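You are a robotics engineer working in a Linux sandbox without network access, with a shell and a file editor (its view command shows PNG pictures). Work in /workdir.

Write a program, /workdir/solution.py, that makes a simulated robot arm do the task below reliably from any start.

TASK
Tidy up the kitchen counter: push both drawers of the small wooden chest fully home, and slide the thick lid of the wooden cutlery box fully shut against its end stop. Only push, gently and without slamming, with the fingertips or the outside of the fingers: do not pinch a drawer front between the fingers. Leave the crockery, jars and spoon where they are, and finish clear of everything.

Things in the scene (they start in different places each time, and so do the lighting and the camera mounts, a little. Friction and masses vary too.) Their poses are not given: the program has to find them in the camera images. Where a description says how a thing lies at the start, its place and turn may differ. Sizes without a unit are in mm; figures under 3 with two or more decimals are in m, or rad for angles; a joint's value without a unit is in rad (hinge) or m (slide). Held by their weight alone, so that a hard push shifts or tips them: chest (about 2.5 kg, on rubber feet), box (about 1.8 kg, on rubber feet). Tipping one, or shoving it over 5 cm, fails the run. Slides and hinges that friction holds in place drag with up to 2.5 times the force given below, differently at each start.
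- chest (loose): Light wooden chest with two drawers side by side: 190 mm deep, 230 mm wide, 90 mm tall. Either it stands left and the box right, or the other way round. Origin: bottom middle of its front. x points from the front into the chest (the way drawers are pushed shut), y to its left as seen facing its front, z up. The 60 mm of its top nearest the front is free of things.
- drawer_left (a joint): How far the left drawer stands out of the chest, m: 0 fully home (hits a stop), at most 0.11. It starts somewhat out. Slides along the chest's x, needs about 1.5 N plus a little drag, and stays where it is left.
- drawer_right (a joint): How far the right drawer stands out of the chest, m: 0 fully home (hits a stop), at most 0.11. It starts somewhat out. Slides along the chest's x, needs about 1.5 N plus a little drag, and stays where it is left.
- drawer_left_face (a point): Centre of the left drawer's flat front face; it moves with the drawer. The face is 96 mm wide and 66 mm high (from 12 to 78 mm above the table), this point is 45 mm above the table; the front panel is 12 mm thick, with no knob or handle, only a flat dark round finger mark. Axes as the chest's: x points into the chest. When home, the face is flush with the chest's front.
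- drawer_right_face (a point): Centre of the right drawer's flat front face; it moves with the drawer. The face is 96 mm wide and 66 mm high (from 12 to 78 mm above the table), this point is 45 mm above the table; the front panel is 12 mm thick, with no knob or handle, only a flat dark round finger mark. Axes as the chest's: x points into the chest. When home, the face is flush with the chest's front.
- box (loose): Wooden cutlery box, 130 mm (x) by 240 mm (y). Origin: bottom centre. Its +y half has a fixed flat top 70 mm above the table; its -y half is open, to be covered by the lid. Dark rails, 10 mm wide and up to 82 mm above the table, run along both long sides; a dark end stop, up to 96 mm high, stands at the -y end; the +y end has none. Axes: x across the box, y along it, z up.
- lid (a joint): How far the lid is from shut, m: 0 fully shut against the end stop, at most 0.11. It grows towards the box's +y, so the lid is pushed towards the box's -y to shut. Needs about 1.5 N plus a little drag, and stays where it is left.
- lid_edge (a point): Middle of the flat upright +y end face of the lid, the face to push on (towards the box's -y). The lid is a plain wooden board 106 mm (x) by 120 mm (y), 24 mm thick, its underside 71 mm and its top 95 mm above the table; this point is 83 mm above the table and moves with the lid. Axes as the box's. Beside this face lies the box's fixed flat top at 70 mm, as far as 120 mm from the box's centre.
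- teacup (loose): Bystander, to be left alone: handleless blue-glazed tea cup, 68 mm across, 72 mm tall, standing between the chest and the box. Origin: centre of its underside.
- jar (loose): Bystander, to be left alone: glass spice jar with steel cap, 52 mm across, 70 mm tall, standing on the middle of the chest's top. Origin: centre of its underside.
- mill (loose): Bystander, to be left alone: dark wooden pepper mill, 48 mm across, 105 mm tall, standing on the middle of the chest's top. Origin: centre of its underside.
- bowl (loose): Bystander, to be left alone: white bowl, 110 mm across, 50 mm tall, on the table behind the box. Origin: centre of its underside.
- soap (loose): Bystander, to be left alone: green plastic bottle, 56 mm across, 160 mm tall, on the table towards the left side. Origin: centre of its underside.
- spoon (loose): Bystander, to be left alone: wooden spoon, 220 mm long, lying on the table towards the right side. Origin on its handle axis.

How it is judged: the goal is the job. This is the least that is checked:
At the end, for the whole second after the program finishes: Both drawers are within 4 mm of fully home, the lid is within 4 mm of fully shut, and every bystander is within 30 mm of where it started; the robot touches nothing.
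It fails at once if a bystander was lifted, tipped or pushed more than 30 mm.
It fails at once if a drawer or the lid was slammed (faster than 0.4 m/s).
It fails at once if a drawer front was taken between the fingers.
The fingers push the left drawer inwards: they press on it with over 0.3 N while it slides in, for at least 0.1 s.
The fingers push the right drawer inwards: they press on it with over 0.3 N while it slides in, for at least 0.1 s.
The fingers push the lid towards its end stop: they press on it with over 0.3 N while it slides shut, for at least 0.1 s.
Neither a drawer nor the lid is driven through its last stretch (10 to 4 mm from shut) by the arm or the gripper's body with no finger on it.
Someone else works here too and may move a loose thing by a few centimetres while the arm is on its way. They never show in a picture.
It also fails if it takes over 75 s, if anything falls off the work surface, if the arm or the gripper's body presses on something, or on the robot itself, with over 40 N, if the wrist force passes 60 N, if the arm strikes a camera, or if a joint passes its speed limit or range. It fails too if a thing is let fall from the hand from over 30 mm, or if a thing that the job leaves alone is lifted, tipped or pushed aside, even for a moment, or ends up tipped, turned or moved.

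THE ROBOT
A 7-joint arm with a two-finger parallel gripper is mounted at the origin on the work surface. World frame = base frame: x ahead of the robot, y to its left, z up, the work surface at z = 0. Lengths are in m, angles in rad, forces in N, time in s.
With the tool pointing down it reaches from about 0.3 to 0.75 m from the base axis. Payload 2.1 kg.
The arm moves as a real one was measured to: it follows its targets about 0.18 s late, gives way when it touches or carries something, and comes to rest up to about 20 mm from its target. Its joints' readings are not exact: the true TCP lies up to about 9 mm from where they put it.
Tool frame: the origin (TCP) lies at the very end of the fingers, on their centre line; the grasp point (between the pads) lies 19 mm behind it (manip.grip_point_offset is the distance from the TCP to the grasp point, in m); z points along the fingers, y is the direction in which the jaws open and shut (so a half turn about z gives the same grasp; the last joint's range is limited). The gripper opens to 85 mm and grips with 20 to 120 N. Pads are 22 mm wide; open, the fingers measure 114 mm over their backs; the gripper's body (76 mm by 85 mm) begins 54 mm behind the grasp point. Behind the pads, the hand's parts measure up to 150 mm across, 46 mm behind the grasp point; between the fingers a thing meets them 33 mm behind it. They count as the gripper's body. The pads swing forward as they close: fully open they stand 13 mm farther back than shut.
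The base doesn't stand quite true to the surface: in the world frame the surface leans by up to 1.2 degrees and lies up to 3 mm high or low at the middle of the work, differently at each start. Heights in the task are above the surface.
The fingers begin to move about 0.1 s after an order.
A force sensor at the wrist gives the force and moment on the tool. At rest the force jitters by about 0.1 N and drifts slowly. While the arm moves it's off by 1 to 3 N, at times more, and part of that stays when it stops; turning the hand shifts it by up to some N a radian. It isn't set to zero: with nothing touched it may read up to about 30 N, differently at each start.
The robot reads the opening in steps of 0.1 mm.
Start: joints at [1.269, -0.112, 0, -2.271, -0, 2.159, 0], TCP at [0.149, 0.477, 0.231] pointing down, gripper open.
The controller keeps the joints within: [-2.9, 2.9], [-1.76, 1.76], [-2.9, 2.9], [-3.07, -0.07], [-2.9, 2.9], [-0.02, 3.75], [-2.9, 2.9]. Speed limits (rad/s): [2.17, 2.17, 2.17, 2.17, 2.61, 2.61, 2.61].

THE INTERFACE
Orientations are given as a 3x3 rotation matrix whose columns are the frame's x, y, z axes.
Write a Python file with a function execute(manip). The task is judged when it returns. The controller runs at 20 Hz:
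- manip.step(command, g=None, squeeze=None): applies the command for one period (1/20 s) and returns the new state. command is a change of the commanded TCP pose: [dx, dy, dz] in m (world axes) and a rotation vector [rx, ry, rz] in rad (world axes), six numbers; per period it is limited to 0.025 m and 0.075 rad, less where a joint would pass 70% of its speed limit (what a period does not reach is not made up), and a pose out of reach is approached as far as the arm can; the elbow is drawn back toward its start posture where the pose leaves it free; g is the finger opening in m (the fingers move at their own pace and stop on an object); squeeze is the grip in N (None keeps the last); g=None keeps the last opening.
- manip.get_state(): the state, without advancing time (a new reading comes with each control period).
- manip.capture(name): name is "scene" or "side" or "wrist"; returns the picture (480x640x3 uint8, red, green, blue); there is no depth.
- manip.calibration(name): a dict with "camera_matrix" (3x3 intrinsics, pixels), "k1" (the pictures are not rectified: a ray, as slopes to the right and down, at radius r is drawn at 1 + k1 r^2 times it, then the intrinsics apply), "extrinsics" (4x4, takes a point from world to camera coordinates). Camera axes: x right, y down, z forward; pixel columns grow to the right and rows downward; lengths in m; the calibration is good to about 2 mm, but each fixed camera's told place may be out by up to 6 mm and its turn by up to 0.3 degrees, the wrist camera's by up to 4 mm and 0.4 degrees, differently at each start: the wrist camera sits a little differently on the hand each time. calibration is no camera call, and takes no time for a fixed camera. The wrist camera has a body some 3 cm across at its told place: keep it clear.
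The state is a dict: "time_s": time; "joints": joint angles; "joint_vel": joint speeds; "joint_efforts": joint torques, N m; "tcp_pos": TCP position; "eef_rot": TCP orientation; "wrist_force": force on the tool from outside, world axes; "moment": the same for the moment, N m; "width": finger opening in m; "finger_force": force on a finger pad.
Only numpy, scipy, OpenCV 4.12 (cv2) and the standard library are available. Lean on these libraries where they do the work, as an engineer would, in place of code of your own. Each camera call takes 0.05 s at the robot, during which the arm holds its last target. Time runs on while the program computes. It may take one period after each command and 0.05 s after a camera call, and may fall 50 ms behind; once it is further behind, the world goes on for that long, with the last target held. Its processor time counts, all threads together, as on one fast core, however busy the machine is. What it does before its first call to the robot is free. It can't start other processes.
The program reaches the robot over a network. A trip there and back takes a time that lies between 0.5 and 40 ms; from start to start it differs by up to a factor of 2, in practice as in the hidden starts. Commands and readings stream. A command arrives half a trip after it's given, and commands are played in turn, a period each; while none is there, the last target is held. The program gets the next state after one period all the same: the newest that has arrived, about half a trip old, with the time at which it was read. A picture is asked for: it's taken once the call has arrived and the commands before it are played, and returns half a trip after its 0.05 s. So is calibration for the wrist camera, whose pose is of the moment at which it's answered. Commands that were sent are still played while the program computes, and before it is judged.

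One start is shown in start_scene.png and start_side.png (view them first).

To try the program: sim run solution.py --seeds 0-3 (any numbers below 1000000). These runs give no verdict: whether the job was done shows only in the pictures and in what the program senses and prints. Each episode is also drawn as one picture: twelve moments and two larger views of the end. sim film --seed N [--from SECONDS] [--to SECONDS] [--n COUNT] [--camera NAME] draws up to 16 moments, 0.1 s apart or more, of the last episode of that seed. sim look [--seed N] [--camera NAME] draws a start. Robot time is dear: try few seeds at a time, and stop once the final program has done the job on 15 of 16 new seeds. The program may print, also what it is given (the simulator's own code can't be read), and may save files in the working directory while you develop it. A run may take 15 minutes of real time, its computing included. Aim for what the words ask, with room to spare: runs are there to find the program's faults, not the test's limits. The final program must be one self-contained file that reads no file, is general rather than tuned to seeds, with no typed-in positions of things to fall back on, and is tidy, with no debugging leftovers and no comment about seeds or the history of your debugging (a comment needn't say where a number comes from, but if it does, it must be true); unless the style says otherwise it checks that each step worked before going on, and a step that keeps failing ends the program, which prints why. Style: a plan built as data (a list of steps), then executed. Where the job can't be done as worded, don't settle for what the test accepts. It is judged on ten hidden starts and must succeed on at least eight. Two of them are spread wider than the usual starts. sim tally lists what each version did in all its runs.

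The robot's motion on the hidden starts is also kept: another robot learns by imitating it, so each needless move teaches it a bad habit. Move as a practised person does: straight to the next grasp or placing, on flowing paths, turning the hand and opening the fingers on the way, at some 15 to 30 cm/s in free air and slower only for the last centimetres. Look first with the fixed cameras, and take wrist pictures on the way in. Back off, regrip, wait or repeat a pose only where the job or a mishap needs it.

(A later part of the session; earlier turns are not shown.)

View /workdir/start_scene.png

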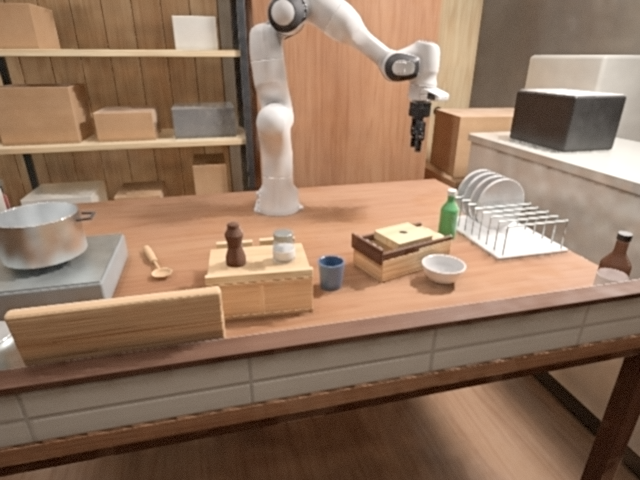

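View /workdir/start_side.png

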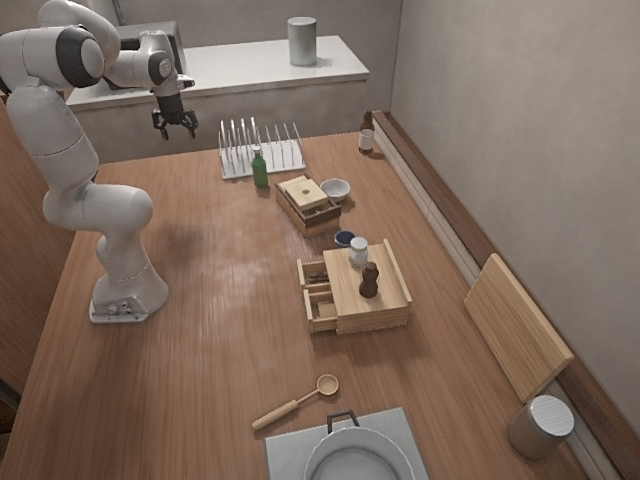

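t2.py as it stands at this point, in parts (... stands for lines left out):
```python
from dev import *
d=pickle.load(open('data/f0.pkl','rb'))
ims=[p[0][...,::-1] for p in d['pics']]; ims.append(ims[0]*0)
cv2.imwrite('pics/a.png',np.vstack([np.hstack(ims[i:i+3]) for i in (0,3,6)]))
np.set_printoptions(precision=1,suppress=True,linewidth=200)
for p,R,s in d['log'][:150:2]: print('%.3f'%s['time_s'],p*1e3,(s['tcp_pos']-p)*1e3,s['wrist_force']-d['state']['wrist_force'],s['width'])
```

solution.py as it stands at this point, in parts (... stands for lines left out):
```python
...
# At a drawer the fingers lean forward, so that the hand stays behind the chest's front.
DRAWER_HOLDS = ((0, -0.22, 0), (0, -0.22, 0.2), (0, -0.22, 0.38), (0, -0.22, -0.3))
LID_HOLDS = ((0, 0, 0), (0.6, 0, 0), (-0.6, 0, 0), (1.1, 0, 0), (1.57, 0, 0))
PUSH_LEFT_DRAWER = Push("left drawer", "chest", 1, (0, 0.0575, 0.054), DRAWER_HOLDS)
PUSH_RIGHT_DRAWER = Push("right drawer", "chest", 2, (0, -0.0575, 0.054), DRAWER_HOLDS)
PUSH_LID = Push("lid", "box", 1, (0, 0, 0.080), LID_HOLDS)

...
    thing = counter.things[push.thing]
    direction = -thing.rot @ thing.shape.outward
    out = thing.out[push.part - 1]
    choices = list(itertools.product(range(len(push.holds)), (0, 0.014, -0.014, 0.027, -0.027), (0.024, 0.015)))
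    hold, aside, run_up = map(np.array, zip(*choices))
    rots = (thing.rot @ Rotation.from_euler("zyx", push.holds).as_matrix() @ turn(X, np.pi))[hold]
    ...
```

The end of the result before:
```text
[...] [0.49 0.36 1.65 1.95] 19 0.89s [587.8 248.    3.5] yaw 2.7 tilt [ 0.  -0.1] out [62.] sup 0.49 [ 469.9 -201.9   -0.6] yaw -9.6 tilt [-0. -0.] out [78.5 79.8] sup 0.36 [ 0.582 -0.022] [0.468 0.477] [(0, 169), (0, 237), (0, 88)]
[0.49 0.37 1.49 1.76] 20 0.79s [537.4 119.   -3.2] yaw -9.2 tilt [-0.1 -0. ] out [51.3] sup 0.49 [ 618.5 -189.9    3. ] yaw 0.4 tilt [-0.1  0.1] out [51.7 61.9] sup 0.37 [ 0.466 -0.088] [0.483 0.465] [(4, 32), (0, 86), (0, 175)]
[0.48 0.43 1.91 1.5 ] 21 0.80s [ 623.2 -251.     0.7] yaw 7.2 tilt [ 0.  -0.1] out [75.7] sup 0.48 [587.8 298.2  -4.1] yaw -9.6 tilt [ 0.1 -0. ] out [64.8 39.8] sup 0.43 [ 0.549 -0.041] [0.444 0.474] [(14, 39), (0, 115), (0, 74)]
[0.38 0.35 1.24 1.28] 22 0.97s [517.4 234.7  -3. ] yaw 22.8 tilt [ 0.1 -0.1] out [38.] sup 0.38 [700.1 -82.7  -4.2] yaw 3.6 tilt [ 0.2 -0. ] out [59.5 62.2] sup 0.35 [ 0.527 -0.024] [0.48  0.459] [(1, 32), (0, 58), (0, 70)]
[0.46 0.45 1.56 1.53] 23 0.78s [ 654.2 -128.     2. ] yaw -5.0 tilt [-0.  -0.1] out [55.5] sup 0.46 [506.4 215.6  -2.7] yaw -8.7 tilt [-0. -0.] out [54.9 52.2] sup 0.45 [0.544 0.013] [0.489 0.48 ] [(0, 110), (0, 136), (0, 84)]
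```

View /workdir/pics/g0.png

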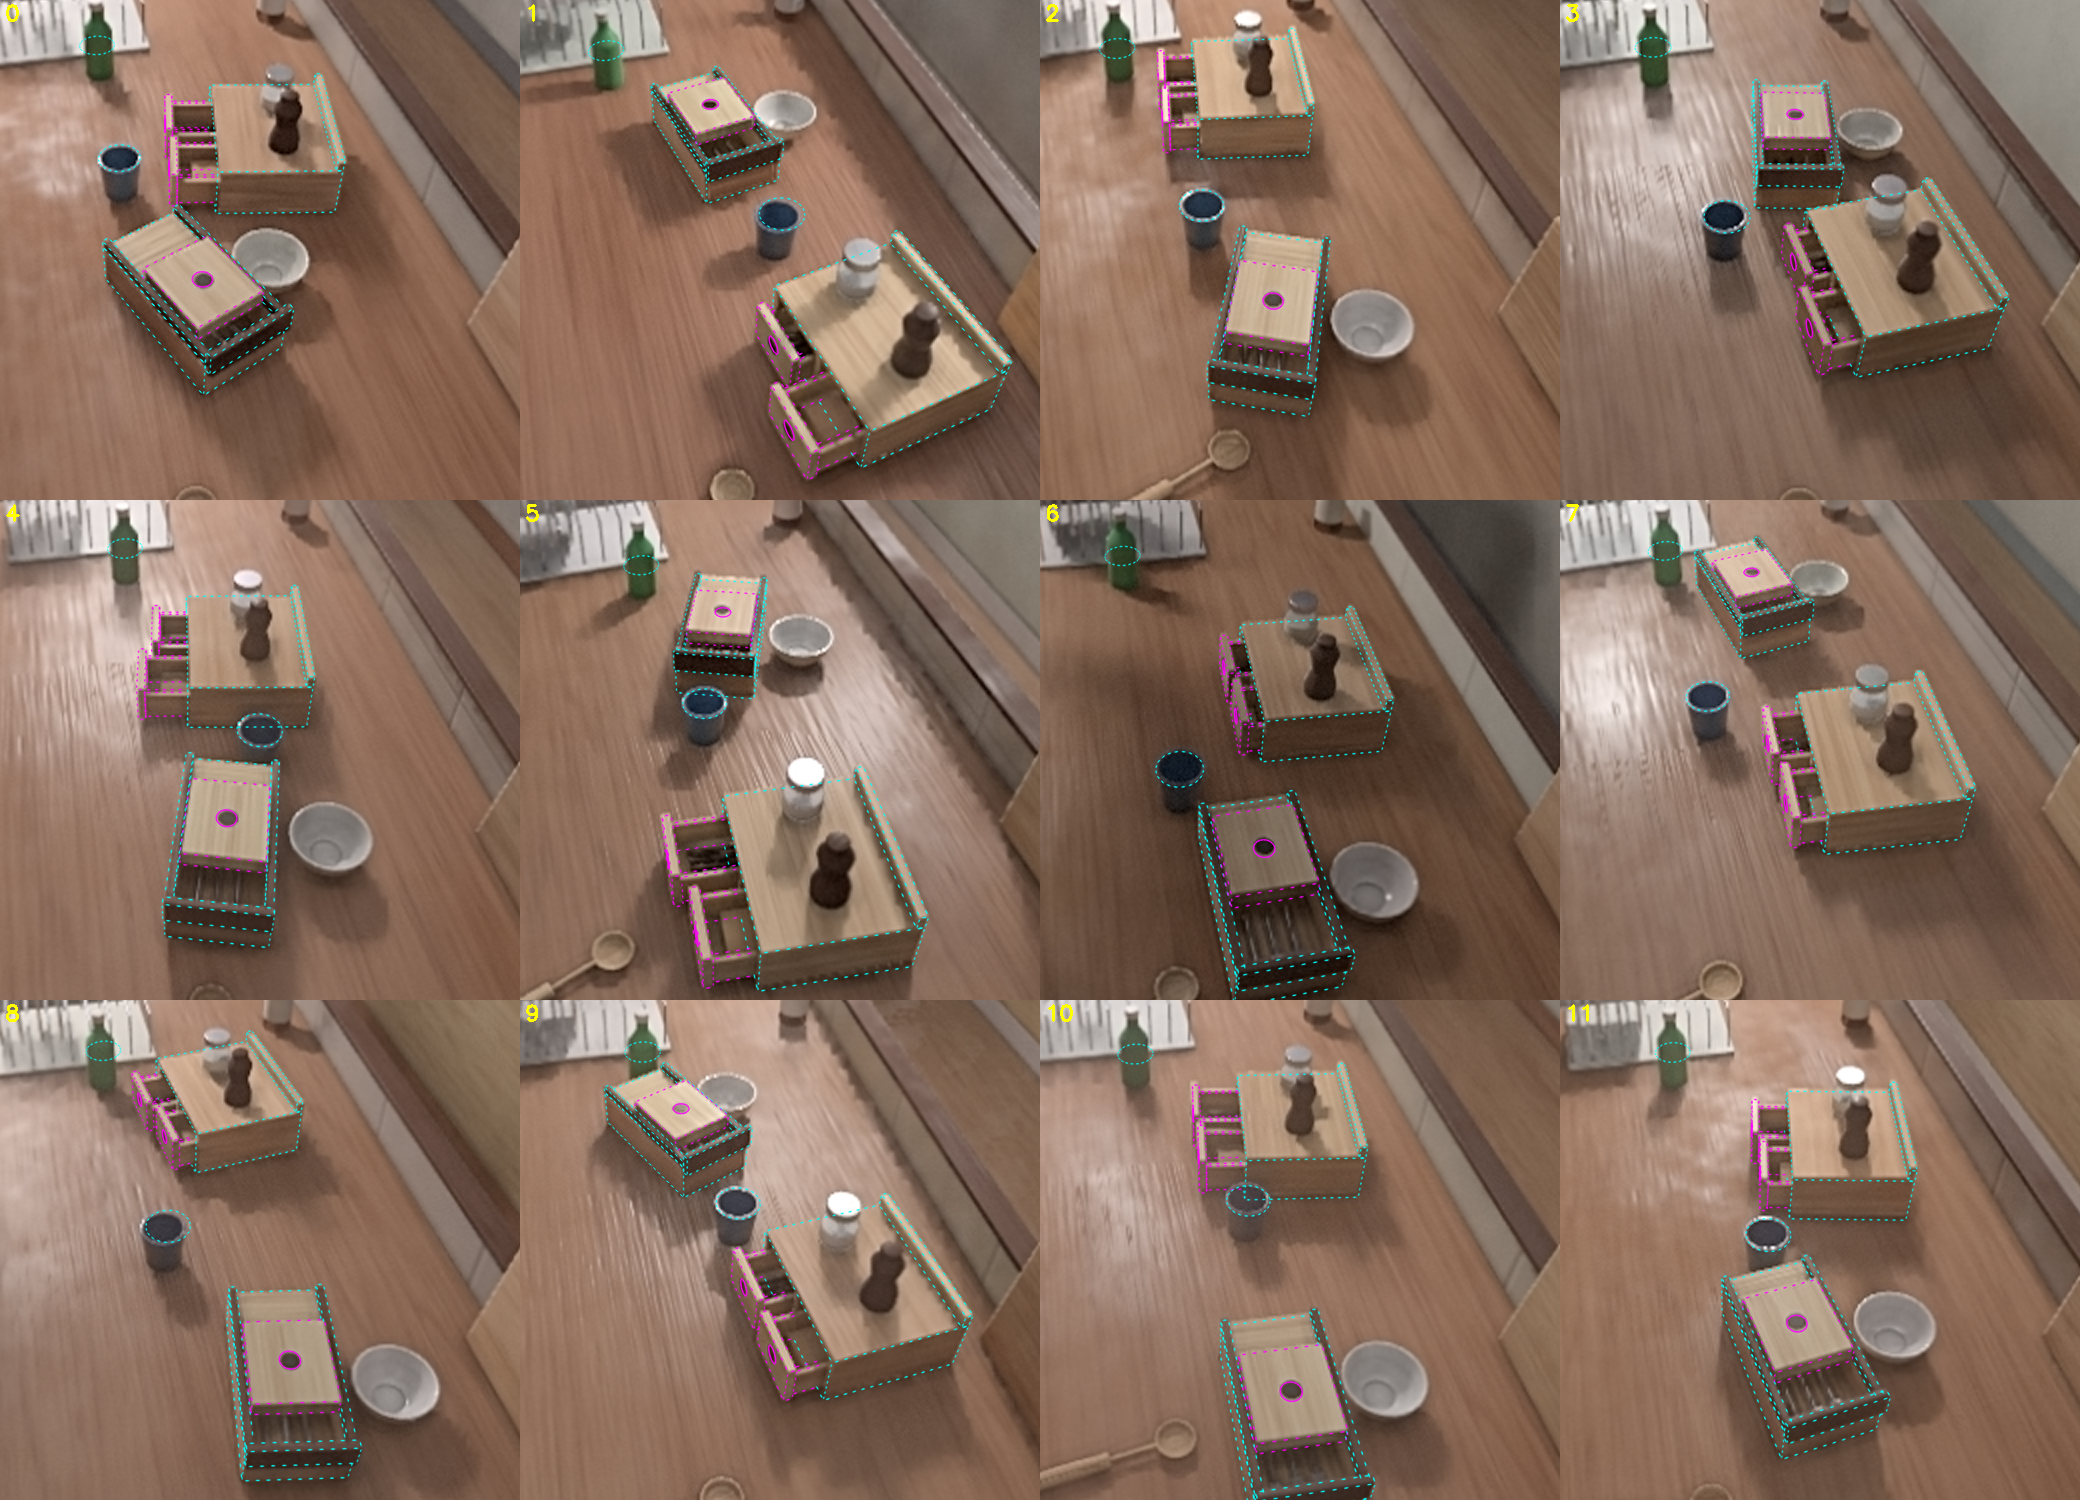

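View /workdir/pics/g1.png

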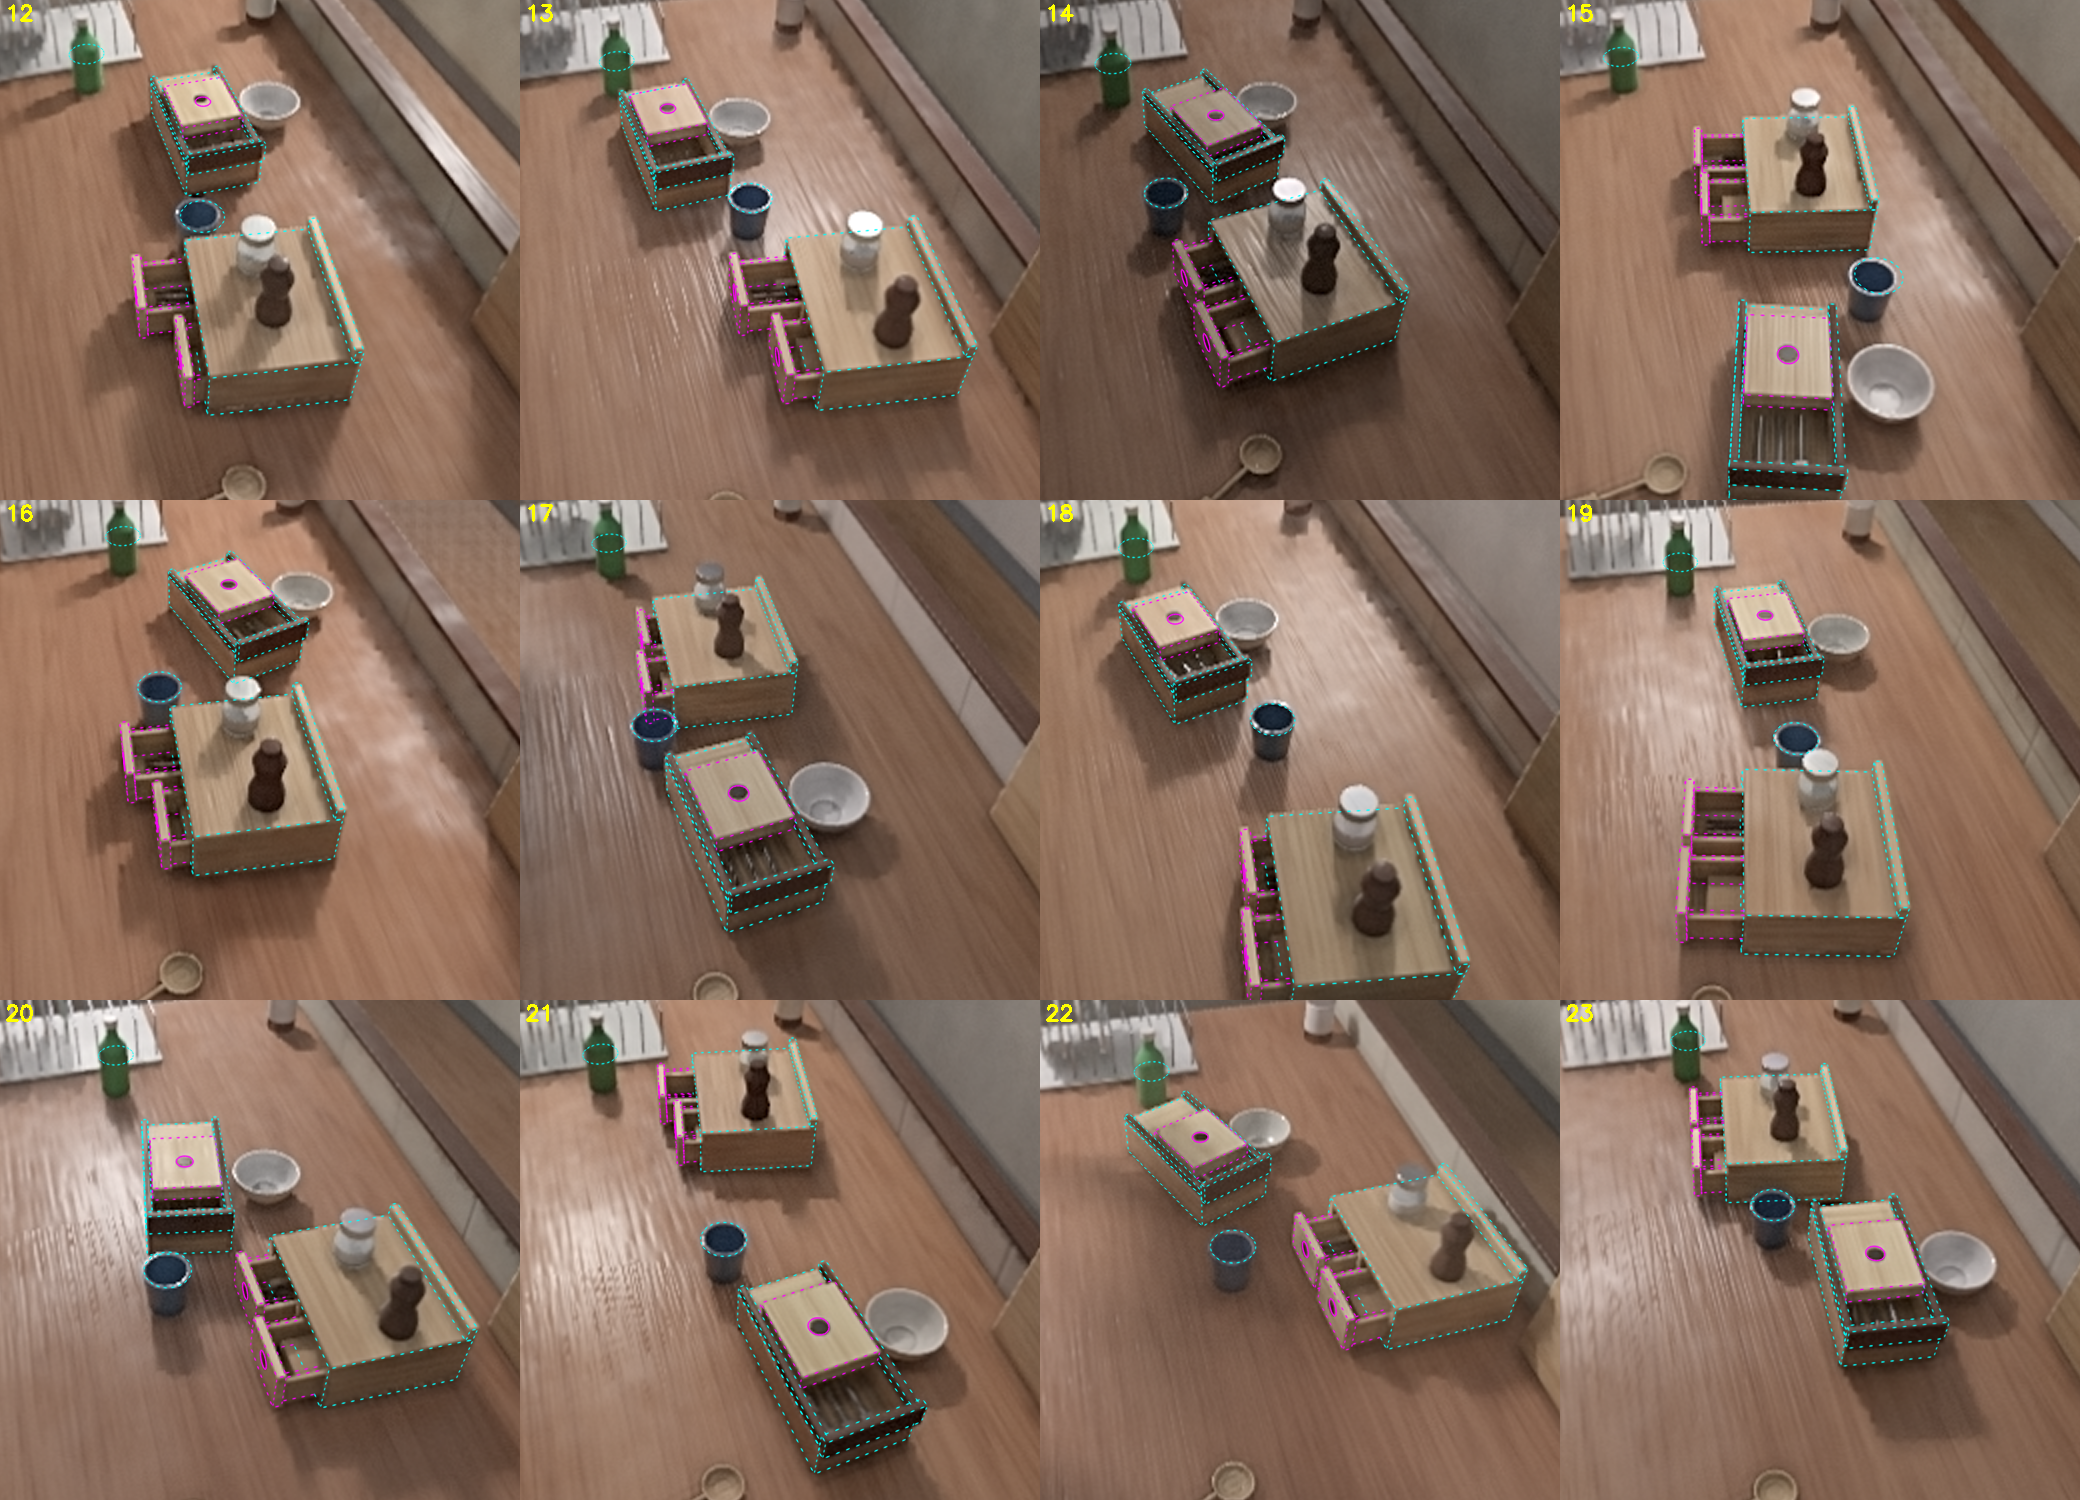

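```bash
cd /workdir; sed -i 's/0.0575, 0.054)/0.0575, 0.057)/; s/(0.024, 0.015)))/(0.024, 0.017, 0.011)))/' solution.py
cat > wrap.py <<'E'

import pickle,time,os,copy,traceback
_exec=execute
LOGD={'steps':[],'looks':[],'fixed':[],'strokes':[],'raw':[]}
def _pk(t): return (t.pos.copy(),t.rot.copy(),t.out.copy(),t.support)
_f=Arm.follow
def follow(self,pos,rot,yielding=np.zeros(3)):
    _f(self,pos,rot,yielding); LOGD['steps'].append((self.state,np.array(pos),self.sent[0],yielding))
Arm.follow=follow
_t=Counter.track
def track(self,name,*a):
    b={k:_pk(v) for k,v in self.things.items()};t0=self.arm.state['time_s'];c0=time.process_time()
    r=_t(self,name,*a)
    LOGD['looks'].append((name,b,{k:_pk(v) for k,v in self.things.items()},len(LOGD['raw'])-1,r))
    t=self.things[name]
    print(' look %.2f cpu %.0f'%(t0,1e3*(time.process_time()-c0)),name,r,'tcp',(self.arm.tcp*1e3).round(),'pos',(t.pos*1e3).round(1),'d',((t.pos-b[name][0])*1e3).round(1),'yaw %.1f'%np.degrees(np.arctan2(t.rot[1,0],t.rot[0,0])),(t.out*1e3).round(1),'sup %.2f'%t.support,'cup d',((self.things['teacup'].pos-b['teacup'][0])*1e3).round(),'%.2f'%self.things['teacup'].support)
    return r
Counter.track=track
_p=Job.press
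def press(self,push,stroke):
    LOGD['strokes'].append((push.label,len(LOGD['steps']),stroke.start,stroke.home,stroke.direction,stroke.out,stroke.choice))
    return _p(self,push,stroke)
Job.press=press
class M:
    def __init__(s,m): s.m=m
    def __getattr__(s,k): return getattr(s.m,k)
    def capture(s,n):
        a=s.m.get_state();im=s.m.capture(n);LOGD['raw'].append((n,im,a,s.m.get_state()));return im
_i=Job.__init__
def init(self,m):
    _i(self,m);LOGD['cams']=self.arm.cameras;LOGD['mount']=self.arm.wrist_mount;globals()['JOB']=self
Job.__init__=init
def execute(m):
    np.set_printoptions(suppress=True)
    try: _exec(M(m))
    except Exception: print(traceback.format_exc())
    LOGD['final']={k:_pk(v) for k,v in JOB.counter.things.items()}
    print('T',m.get_state()['time_s'])
    n='p%d.pkl'%time.time_ns();pickle.dump(LOGD,open('data/'+n,'wb'));print('FILE',n)
E
cat > go.sh <<'E'
cat solution.py wrap.py > dbg.py; sim run dbg.py --seeds $1 | python3 ren.py r
E
cat > show.py <<'E'
from dv import *
from solution import *
import sys
np.set_printoptions(precision=1,suppress=True,linewidth=200)
SH={'box':BOX,'chest':CHEST,'teacup':CUP}
def wview(d,i,k=0):
    n,im,a,b=d['raw'][i]
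    return View(im,d['cams'][n],d['mount']@np.linalg.inv(tool_pose((a,b)[k])),True) if n=='wrist' else View(im,d['cams'][n],d['cams'][n]['extrinsics'])
def rd(s): return pickle.load(open(f'data/r{s}.pkl','rb'))
if __name__=='__main__':
  ims=[]
  for s in sys.argv[2:]:
    d=rd(s)
    if 'p' in sys.argv[1]:
        for name,b,a,i,r in d['looks']:
            im=draw(wview(d,i),[Thing(SH[k],*a[k]) for k in (name,'teacup')]);cv2.putText(im,s,(5,20),0,.7,(0,255,255),2);ims.append(im)
        i=max(i for i,r in enumerate(d['raw']) if r[0]=='side')
        ims.append(draw(wview(d,i),[Thing(SH[k],*d['final'][k]) for k in ('box','chest')],2,(200,140,520,380)))
    if 'f' in sys.argv[1]:
        for lab,i,st,home,dr,out,ch in d['strokes']:
            print(lab,out,ch); f0=np.mean([x[0]['wrist_force'] for x in d['steps'][i-4:i]],0);j=i-6;n=0
            while j<len(d['steps']) and n<7:
                S,ref,sent,y=d['steps'][j];n+= j>i and not y.any();j+=1
                B=np.array([dr,np.cross(Z,dr),Z])
                print('%.2f'%S['time_s'],'*' if y.any() else ' ','tcp',B@(S['tcp_pos']-home)*1e3,'ref %.1f'%(dr@(ref-home)*1e3),'F',B@(S['wrist_force']-f0))
  if ims: cv2.imwrite('pics/a.png',cv2.resize(grid(ims,3 if len(ims)<10 else 6),None,fx=1 if len(ims)<10 else .55,fy=1 if len(ims)<10 else .55,interpolation=cv2.INTER_AREA))
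E
sh go.sh 1; python3 show.py pf 1
```

View /workdir/pics/a.png

```text
seed 1: ran (19.66 s, 1.36 s of it while the program computed)
  peaks (forces smoothed over 0.04 s; joint_speed as a share of its limit): {'wrist_N': 8.35, 'joint_speed': 0.29}
  printed:
     look 2.34 cpu 44 box True tcp [492. 353. 197.] pos [609.7 227.3   3.2] d [8.1 2.4 7.7] yaw 8.9 [63.7] sup 0.45 cup d [0. 0. 0.] 0.00
     look 2.65 cpu 60 box True tcp [560. 330. 155.] pos [607.9 225.8   4.7] d [-1.8 -1.5  1.5] yaw 8.4 [66.1] sup 0.51 cup d [0. 0. 0.] 0.00
    lid, attempt 1: the fingers met no stop
     look 9.41 cpu 80 box True tcp [606. 211. 219.] pos [619.6 180.7   3.1] d [10.5 -0.3  7.7] yaw 8.1 [-0.4] sup 0.48 cup d [0. 0. 0.] 0.00
     look 10.07 cpu 76 box True tcp [595. 213. 160.] pos [618.4 180.7   5.5] d [-1.2  0.   2.4] yaw 8.2 [-0.1] sup 0.48 cup d [0. 0. 0.] 0.00
    lid, attempt 2: the fingers met no stop
     look 13.94 cpu 73 box True tcp [613. 183. 219.] pos [622.9 145.8   3.2] d [10.5 -1.5  8. ] yaw 7.3 [0.3] sup 0.48 cup d [0. 0. 0.] 0.00
     look 14.50 cpu 67 box True tcp [606. 176. 168.] pos [622.1 146.2   5.1] d [-0.9  0.4  2. ] yaw 7.4 [0.] sup 0.48 cup d [0. 0. 0.] 0.00
    lid, attempt 3: the fingers met no stop
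    giving up: could not shut the lid
    T 18.3583
seed 1 drawn, picture: /workdir/pics/film_28_1.png
1 run
lid 0.06611886240137421 0
2.86   tcp [-92.8 -10.8  42.4] ref -90.6 F [-0.1  1.1  0.1]
2.91   tcp [-91.2  -6.1  33.7] ref -90.3 F [0.3 0.3 0.3]
2.96   tcp [-90.5  -2.5  25.4] ref -90.2 F [ 0.1 -0.4  0.4]
3.01   tcp [-90.4  -0.   17.8] ref -90.1 F [-0.3 -0.1  0. ]
3.06   tcp [-90.8   1.6  11.1] ref -90.1 F [ 0.2  0.1 -0.3]
3.11   tcp [-91.6   2.4   5.4] ref -90.1 F [ 0.   0.4 -0.2]
3.16 * tcp [-92.6   2.7   0.9] ref -89.4 F [-0.2  0.4 -0.1]
3.21 * tcp [-93.5   2.7  -2.2] ref -87.9 F [-0.3  0.3 -1. ]
3.26 * tcp [-94.2   2.5  -3.9] ref -85.9 F [-0.7  0.1 -0.3]
3.31 * tcp [-94.6   2.4  -4.3] ref -83.9 F [-0.9 -0.6  0.5]
3.36 * tcp [-94.6   2.9  -4.1] ref -81.9 F [-0.9 -0.6  0.6]
3.41 * tcp [-93.9   3.6  -3.8] ref -79.9 F [-0.6  0.1  1. ]
3.46 * tcp [-92.8   4.3  -3.5] ref -77.9 F [-0.5 -0.3  0.9]
3.51 * tcp [-91.2   5.1  -3.2] ref -75.9 F [-0.7 -0.5  0.7]
3.56 * tcp [-89.5   5.9  -2.7] ref -73.9 F [-0.4 -0.2  0.4]
3.61 * tcp [-87.8   6.7  -2.1] ref -71.9 F [-0.5 -0.   0.2]
3.66 * tcp [-86.1   7.6  -1.5] ref -69.9 F [-0.3 -0.1  0.3]
3.71 * tcp [-84.5   8.2  -1. ] ref -67.9 F [-0.4  0.2  0.5]
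3.76 * tcp [-82.9   8.4  -0.6] ref -65.9 F [-0.4  0.3  0.4]
3.81 * tcp [-81.4   8.2  -0.3] ref -63.9 F [-0.4  0.1  0.6]
3.86 * tcp [-79.7   7.7  -0.2] ref -61.9 F [-0.6  0.   0.6]
3.91 * tcp [-77.9   6.9  -0.3] ref -59.9 F [-0.5 -0.4  0.8]
3.96 * tcp [-76.2   6.   -0.4] ref -57.9 F [-2.5  2.1  0.1]
4.01 * tcp [-75.6   5.9  -0.2] ref -55.9 F [-2.6  1.3 -0.4]
4.06 * tcp [-75.2   5.7  -0.2] ref -53.9 F [-2.8  1.9  0. ]
4.11 * tcp [-74.6   5.5  -0.1] ref -51.9 F [-2.8  2.  -0.1]
4.16 * tcp [-73.6   5.1  -0. ] ref -49.9 F [-2.8  1.9  0.2]
4.21 * tcp [-72.3   4.7   0. ] ref -47.9 F [-2.6  2.   0. ]
4.26 * tcp [-70.7   4.2   0.1] ref -45.9 F [-2.4  1.8  0.1]
4.31 * tcp [-68.9   3.7   0.2] ref -43.9 F [-2.6  2.1  0.1]
4.36 * tcp [-66.9   3.2   0.3] ref -41.9 F [-2.7  2.1  0.5]
4.41 * tcp [-64.7   2.7   0.4] ref -39.9 F [-2.7  1.6  0.7]
4.46 * tcp [-62.5   2.3   0.4] ref -37.9 F [-2.5  1.7  0.4]
4.51 * tcp [-60.4   2.    0.5] ref -35.9 F [-2.7  1.9  0.4]
4.56 * tcp [-58.2   1.6   0.5] ref -33.1 F [-2.6  2.   0.6]
4.61 * tcp [-56.1   1.4   0.5] ref -29.6 F [-2.5  2.1  0.6]
4.66 * tcp [-54.    1.2   0.5] ref -25.6 F [-2.4  2.2  0.3]
4.71 * tcp [-51.6   1.    0.5] ref -21.6 F [-2.3  2.1  0.3]
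4.76 * tcp [-49.    1.    0.5] ref -17.6 F [-2.7  2.2  0.4]
4.81 * tcp [-45.8   1.1   0.5] ref -13.6 F [-3.1  2.   0.8]
4.86 * tcp [-42.2   1.2   0.5] ref -9.6 F [-3.2  2.2  0.7]
4.91 * tcp [-38.3   1.2   0.5] ref -5.9 F [-2.9  1.9  0.4]
4.96 * tcp [-34.1   1.3   0.4] ref -2.5 F [-2.4  1.5  0.5]
5.01 * tcp [-29.8   1.4   0.4] ref 0.4 F [-2.7  1.9  0.7]
5.06 * tcp [-25.6   1.4   0.4] ref 2.8 F [-2.7  1.6  0.7]
5.11 * tcp [-21.6   1.3   0.4] ref 4.7 F [-2.5  2.2  0.7]
5.16 * tcp [-18.    1.1   0.4] ref 6.2 F [-1.9  1.9  0.7]
5.21 * tcp [-14.9   0.8   0.4] ref 7.3 F [-2.3  2.1  0.6]
5.26 * tcp [-12.4   0.5   0.4] ref 8.2 F [-2.6  1.9  0.1]
5.31 * tcp [-10.5   0.1   0.4] ref 9.1 F [-2.3  1.7  0.7]
5.36 * tcp [-9.  -0.3  0.4] ref 10.0 F [-2.   1.8  0.7]
5.41 * tcp [-8.1 -0.6  0.4] ref 10.9 F [-4.2  2.5  0.1]
5.46 * tcp [-8.3 -0.7  0.4] ref 11.8 F [-2.8  1.9  0.9]
5.51 * tcp [-8.2 -0.7  0.4] ref 12.7 F [-3.2  2.2  0.4]
5.56 * tcp [-8.2 -0.7  0.4] ref 13.6 F [-3.5  2.2  1. ]
5.61 * tcp [-8.2 -0.7  0.4] ref 14.5 F [-3.9  2.   0.7]
5.66 * tcp [-8.1 -0.7  0.4] ref 15.4 F [-4.3  1.8  0.8]
5.71 * tcp [-8.1 -0.7  0.4] ref 16.3 F [-4.5  1.8  0.7]
5.76 * tcp [-8.1 -0.7  0.4] ref 17.2 F [-5.   1.8  0.7]
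5.81 * tcp [-8.1 -0.7  0.5] ref 18.1 F [-5.2  1.7  0.8]
5.86 * tcp [-8.  -0.7  0.5] ref 19.0 F [-5.4  1.8  0.7]
5.91 * tcp [-8.  -0.7  0.5] ref 19.9 F [-5.9  1.7  0.7]
5.96 * tcp [-8.  -0.7  0.5] ref 20.8 F [-6.2  1.7  0.9]
6.01 * tcp [-7.9 -0.7  0.5] ref 21.7 F [-6.5  1.6  0.8]
6.06 * tcp [-7.9 -0.7  0.5] ref 22.6 F [-6.7  1.6  0.8]
6.11 * tcp [-7.9 -0.7  0.5] ref 23.5 F [-7.2  1.5  0.9]
6.16 * tcp [-7.8 -0.7  0.5] ref 24.4 F [-7.4  1.7  0.8]
6.21 * tcp [-7.7 -0.7  0.5] ref 25.3 F [-7.3  1.2  1.2]
6.26 * tcp [-7.3 -0.7  0.5] ref 26.2 F [-7.5  0.9  1.4]
6.31 * tcp [-6.6 -0.8  0.5] ref 27.1 F [-7.2  0.9  1.2]
6.36 * tcp [-5.8 -1.   0.4] ref 28.0 F [-7.3  0.7  1.2]
6.41 * tcp [-4.8 -1.1  0.4] ref 28.9 F [-7.2  0.6  1.7]
6.46 * tcp [-3.8 -1.1  0.4] ref 29.8 F [-7.2  0.4  1.4]
6.51 * tcp [-2.8 -1.2  0.4] ref 30.7 F [-6.9  0.6  1.6]
6.56 * tcp [-1.8 -1.3  0.4] ref 31.6 F [-7.2  0.5  1.7]
6.61 * tcp [-0.9 -1.3  0.4] ref 32.5 F [-7.2  0.2  1.5]
6.66 * tcp [-0.1 -1.3  0.4] ref 33.4 F [-7.1  0.   1.7]
6.71 * tcp [ 0.7 -1.3  0.4] ref 34.3 F [-7.  -0.3  2.3]
6.76 * tcp [ 1.5 -1.3  0.4] ref 35.2 F [-7.3 -0.1  2. ]
6.81 * tcp [ 2.3 -1.3  0.4] ref 36.1 F [-7.5 -0.1  1.6]
6.86 * tcp [ 3.  -1.3  0.3] ref 37.0 F [-7.7 -0.1  2. ]
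6.91 * tcp [ 3.8 -1.3  0.3] ref 37.9 F [-7.4 -0.5  2. ]
6.96 * tcp [ 4.6 -1.2  0.3] ref 38.8 F [-7.7 -0.6  2.2]
7.01 * tcp [ 5.4 -1.2  0.3] ref 39.7 F [-7.3 -0.5  2.1]
7.06 * tcp [ 6.2 -1.1  0.3] ref 40.6 F [-7.4 -0.4  2. ]
7.11 * tcp [ 7.  -1.1  0.3] ref 41.5 F [-7.7 -0.6  2.4]
7.16 * tcp [ 7.9 -1.   0.3] ref 42.4 F [-7.7 -0.7  2.1]
7.21 * tcp [ 8.8 -0.9  0.3] ref 43.3 F [-7.3 -0.8  2.1]
7.26 * tcp [ 9.7 -0.9  0.3] ref 44.2 F [-7.2 -0.8  2.2]
7.31 * tcp [10.6 -0.8  0.3] ref 45.1 F [-7.3 -0.8  2.5]
7.36 * tcp [11.5 -0.7  0.3] ref 46.0 F [-7.3 -1.1  2.6]
7.41 * tcp [12.4 -0.6  0.3] ref 46.9 F [-7.1 -0.8  2.5]
7.46 * tcp [13.3 -0.6  0.3] ref 47.8 F [-7.3 -0.6  2.7]
7.51 * tcp [14.2 -0.5  0.2] ref 48.7 F [-7.2 -0.8  2.5]
7.56 * tcp [15.1 -0.4  0.2] ref 49.6 F [-7.3 -0.8  2.3]
7.61 * tcp [16.1 -0.4  0.2] ref 50.5 F [-7.5 -0.6  2.2]
7.66 * tcp [17.  -0.3  0.2] ref 51.4 F [-7.2 -0.9  2.5]
7.71 * tcp [17.9 -0.3  0.2] ref 52.3 F [-7.4 -0.3  2.4]
7.76 * tcp [18.8 -0.2  0.2] ref 53.2 F [-7.  -0.4  2.6]
7.81 * tcp [19.7 -0.2  0.2] ref 54.1 F [-7.6 -0.3  2.5]
7.86 * tcp [20.7 -0.1  0.2] ref 55.0 F [-7.4 -0.4  2.2]
7.91   tcp [21.6 -0.1  0.2] ref 51.8 F [-7.3 -0.3  2.4]
7.96   tcp [22.6 -0.1  0.2] ref 47.5 F [-8.1 -0.1  2.3]
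8.01   tcp [24.2 -0.   0.2] ref 42.8 F [-9.  -0.4  2.2]
8.06   tcp [26.6 -0.   0.3] ref 38.3 F [-8.3 -0.6  1.1]
8.11   tcp [29.5  0.1  0.4] ref 34.4 F [-6.3 -0.1 -0.8]
8.16   tcp [32.4  0.2  0.6] ref 30.9 F [-4.7  0.4 -3.7]
8.21   tcp [35.   0.3  1.2] ref 28.1 F [-4.3 -0.6 -4.3]
lid -6.540688440897734e-05 0
10.24   tcp [-28.  -14.7  49.6] ref -24.1 F [-0.5  0.3  1.1]
10.29   tcp [-27.1 -13.4  38.2] ref -24.0 F [0.4 0.9 0.6]
10.34   tcp [-26.1 -12.1  27.9] ref -24.0 F [0.3 0.4 0.1]
10.39   tcp [-24.9 -10.8  18.8] ref -23.9 F [-0.2 -0.2 -0.2]
10.44   tcp [-23.9  -9.6  11.4] ref -23.9 F [-0.2 -0.4  0.5]
10.49   tcp [-23.   -8.2   5.5] ref -23.9 F [ 0.1  0.1 -0.4]
10.54 * tcp [-22.5  -6.7   1.3] ref -23.2 F [ 0.  -0.5 -0.6]
10.59 * tcp [-22.2  -5.3  -1.4] ref -21.7 F [-0.3  0.1 -0.3]
10.64 * tcp [-22.1  -4.   -2.6] ref -19.7 F [-0.2 -0.2 -0.2]
10.69 * tcp [-22.   -2.6  -2.6] ref -17.7 F [-0.3 -0.3  0.2]
10.74 * tcp [-21.6  -1.3  -1.7] ref -15.7 F [-0.7 -0.4  0.7]
10.79 * tcp [-20.8   0.1  -0.6] ref -13.7 F [-1.  -0.4  1. ]
10.84 * tcp [-19.6   1.3   0.2] ref -11.7 F [-1.  -0.4  1.2]
10.89 * tcp [-17.9   2.    0.6] ref -9.7 F [-0.8 -0.1  0.9]
10.94 * tcp [-16.    2.4   0.7] ref -7.7 F [-0.9 -0.3  1. ]
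10.99 * tcp [-13.9   2.8   0.7] ref -5.7 F [-0.3 -0.1  1.1]
11.04 * tcp [-11.8   3.2   0.7] ref -3.7 F [-0.2 -0.8  0.8]
11.09 * tcp [-9.8  3.5  0.7] ref -1.7 F [-6.4 -1.6  1. ]
11.14 * tcp [-9.6  3.5  0.7] ref 0.3 F [-4.2 -0.8  0.8]
11.19 * tcp [-9.6  3.5  0.7] ref 2.3 F [-4.1 -0.9  0.9]
11.24 * tcp [-9.5  3.6  0.7] ref 4.3 F [-5.1 -1.2  0.8]
11.29 * tcp [-9.4  3.6  0.7] ref 6.3 F [-5.8 -1.3  1.1]
11.34 * tcp [-9.3  3.6  0.6] ref 8.3 F [-6.7 -1.7  1.5]
11.39 * tcp [-9.2  3.6  0.6] ref 10.3 F [-7.3 -1.9  2.3]
11.44 * tcp [-9.2  3.6  0.5] ref 12.3 F [-7.9 -2.3  2.8]
11.49 * tcp [-9.   3.5  0.6] ref 14.3 F [-7.9 -1.8  2.4]
11.54 * tcp [-8.2  3.7  0.6] ref 16.3 F [-8.1 -2.   2.8]
11.59 * tcp [-7.   3.9  0.6] ref 18.3 F [-8.2 -1.8  2.6]
11.64 * tcp [-5.2  4.1  0.6] ref 20.3 F [-7.8 -1.3  2.5]
11.69 * tcp [-3.   4.3  0.6] ref 22.3 F [-7.9 -1.3  2.1]
11.74 * tcp [-0.6  4.5  0.6] ref 24.3 F [-7.5 -0.5  2.7]
11.79 * tcp [2.  4.6 0.6] ref 26.3 F [-7.7 -0.3  2.4]
11.84 * tcp [4.6 4.7 0.5] ref 28.3 F [-7.2 -0.5  3. ]
11.89 * tcp [7.1 4.7 0.5] ref 29.2 F [-7.7 -0.1  2.8]
11.94 * tcp [9.5 4.6 0.5] ref 30.1 F [-7.   0.2  2.6]
11.99 * tcp [11.6  4.5  0.5] ref 31.0 F [-6.6  0.6  2.4]
12.04 * tcp [13.5  4.3  0.5] ref 31.9 F [-6.9  0.8  2.4]
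12.09 * tcp [15.   4.1  0.5] ref 32.8 F [-6.9  1.   2. ]
12.14 * tcp [16.2  3.9  0.5] ref 33.7 F [-7.3  0.8  2.1]
12.19 * tcp [17.2  3.7  0.5] ref 34.6 F [-7.3  0.9  2.4]
12.24 * tcp [18.   3.5  0.5] ref 35.5 F [-7.3  1.1  2.5]
12.29 * tcp [18.7  3.4  0.5] ref 36.4 F [-7.3  1.3  2.4]
12.34 * tcp [19.3  3.2  0.5] ref 37.3 F [-7.1  1.5  2.1]
12.39 * tcp [20.   3.   0.5] ref 38.2 F [-7.2  1.6  2.2]
12.44   tcp [20.8  2.8  0.5] ref 35.0 F [-7.2  1.5  2.5]
12.49   tcp [21.6  2.6  0.5] ref 30.7 F [-7.6  1.3  2.6]
12.54   tcp [22.6  2.4  0.6] ref 26.0 F [-7.6  1.2  2.3]
12.59   tcp [23.7  2.1  0.6] ref 21.5 F [-6.9  1.6  1.3]
12.64   tcp [24.4  1.9  0.8] ref 17.5 F [-5.5  1.6 -0.4]
12.69   tcp [24.7  1.7  1.1] ref 14.1 F [-4.5  1.4 -2.2]
12.74   tcp [24.6  1.6  2. ] ref 11.2 F [-1.3 -0.5 -0.2]
lid 4.087107856228482e-06 0
14.71   tcp [-22.8  -8.5  44.2] ref -23.9 F [-0.4  0.2  0.4]
14.76   tcp [-22.6  -7.2  33.1] ref -24.0 F [-0.3  0.7 -0. ]
14.81   tcp [-22.5  -6.3  23.2] ref -24.0 F [-0.   0.2 -0.5]
14.86   tcp [-22.6  -5.6  14.7] ref -24.0 F [-0.2  0.1  0.6]
14.91   tcp [-22.6  -5.2   7.9] ref -24.0 F [0.  0.  0.2]
14.96   tcp [-22.6  -4.8   2.7] ref -24.0 F [ 0.2 -0.3 -0.4]
15.01 * tcp [-22.6  -4.6  -1. ] ref -23.3 F [ 0.3 -0.1  0.1]
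15.06 * tcp [-22.6  -4.4  -3. ] ref -21.8 F [-0.3  0.  -0.1]
15.11 * tcp [-22.6  -4.1  -3.5] ref -19.8 F [ 0.  -0.2  0. ]
15.16 * tcp [-22.6  -3.5  -3. ] ref -17.8 F [-0.3 -0.3  0.6]
15.21 * tcp [-22.4  -2.3  -2.1] ref -15.8 F [-0.3 -0.4  0.5]
15.26 * tcp [-21.6  -1.   -1.1] ref -13.8 F [-0.8 -0.   0.7]
15.31 * tcp [-20.4   0.   -0.3] ref -11.8 F [-0.8 -0.1  0.6]
15.36 * tcp [-18.6   0.8   0.1] ref -9.8 F [-0.2  0.1  1. ]
15.41 * tcp [-16.6   1.2   0.3] ref -7.8 F [-0.2  0.2  1.2]
15.46 * tcp [-14.4   1.5   0.3] ref -5.8 F [-0.2 -0.3  0.8]
15.51 * tcp [-12.2   1.8   0.3] ref -3.8 F [-0.5  0.   0.9]
15.56 * tcp [-10.1   2.1   0.3] ref -1.8 F [-4.  -0.7  0.9]
15.61 * tcp [-9.7  2.2  0.3] ref 0.2 F [-3.8 -0.5  0.8]
15.66 * tcp [-9.7  2.2  0.3] ref 2.2 F [-3.8 -0.6  0.8]
15.71 * tcp [-9.6  2.2  0.3] ref 4.2 F [-4.5 -0.9  0.6]
15.76 * tcp [-9.5  2.2  0.3] ref 6.2 F [-5.5 -1.   0.7]
15.81 * tcp [-9.4  2.2  0.3] ref 8.2 F [-6.5 -1.1  0.7]
15.86 * tcp [-9.3  2.2  0.3] ref 10.2 F [-7.3 -1.4  0.7]
15.91 * tcp [-9.2  2.3  0.3] ref 12.2 F [-7.1 -1.3  0.7]
15.96 * tcp [-8.7  2.4  0.3] ref 14.2 F [-7.1 -1.4  0.9]
16.01 * tcp [-7.7  2.5  0.2] ref 16.2 F [-7.  -1.4  1.2]
16.06 * tcp [-6.3  2.7  0.2] ref 18.2 F [-7.  -1.6  1.2]
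16.11 * tcp [-4.5  3.   0.2] ref 20.2 F [-6.9 -1.9  1.7]
16.16 * tcp [-2.5  3.4  0.2] ref 22.2 F [-7.7 -1.4  2.1]
16.21 * tcp [-0.3  3.7  0.2] ref 24.2 F [-7.4 -1.4  1.9]
16.26 * tcp [1.9 4.  0.2] ref 26.2 F [-7.6 -0.8  2.1]
16.31 * tcp [4.1 4.2 0.2] ref 28.2 F [-7.9 -0.5  2. ]
16.36 * tcp [6.2 4.3 0.2] ref 29.1 F [-7.6 -0.6  1.9]
16.41 * tcp [8.2 4.4 0.2] ref 30.0 F [-7.3 -0.2  1.8]
16.46 * tcp [10.1  4.3  0.2] ref 30.9 F [-7.2 -0.1  1.6]
16.51 * tcp [11.8  4.3  0.2] ref 31.8 F [-6.9 -0.1  1.4]
16.56 * tcp [13.3  4.2  0.2] ref 32.7 F [-7.1  0.4  1.2]
16.61 * tcp [14.5  4.   0.2] ref 33.6 F [-7.   0.6  1.5]
16.66 * tcp [15.4  3.9  0.2] ref 34.5 F [-7.1  0.7  1.5]
16.71 * tcp [16.3  3.8  0.2] ref 35.4 F [-7.2  0.9  1.4]
16.76 * tcp [17.   3.6  0.2] ref 36.3 F [-7.2  1.   1.5]
16.81 * tcp [17.7  3.5  0.2] ref 37.2 F [-7.4  1.1  1.4]
16.86 * tcp [18.5  3.3  0.2] ref 38.1 F [-7.3  1.4  1.2]
16.91 * tcp [19.2  3.1  0.2] ref 39.0 F [-7.1  1.4  1.3]
16.96 * tcp [20.1  2.9  0.2] ref 39.9 F [-7.1  1.6  1.6]
17.01   tcp [21.   2.7  0.2] ref 36.7 F [-7.1  1.5  1.4]
17.06   tcp [22.   2.4  0.2] ref 32.5 F [-7.3  1.4  1.4]
17.11   tcp [23.2  2.2  0.2] ref 27.8 F [-7.4  1.3  1.2]
17.16   tcp [24.4  1.9  0.3] ref 23.2 F [-6.7  1.5  0.3]
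17.21   tcp [25.3  1.6  0.4] ref 19.3 F [-5.6  1.4 -1.8]
17.26   tcp [25.8  1.4  0.7] ref 15.8 F [-4.2  1.  -3.2]
17.31   tcp [25.7  1.3  1.7] ref 12.9 F [-2.4  0.1 -2.3]
```

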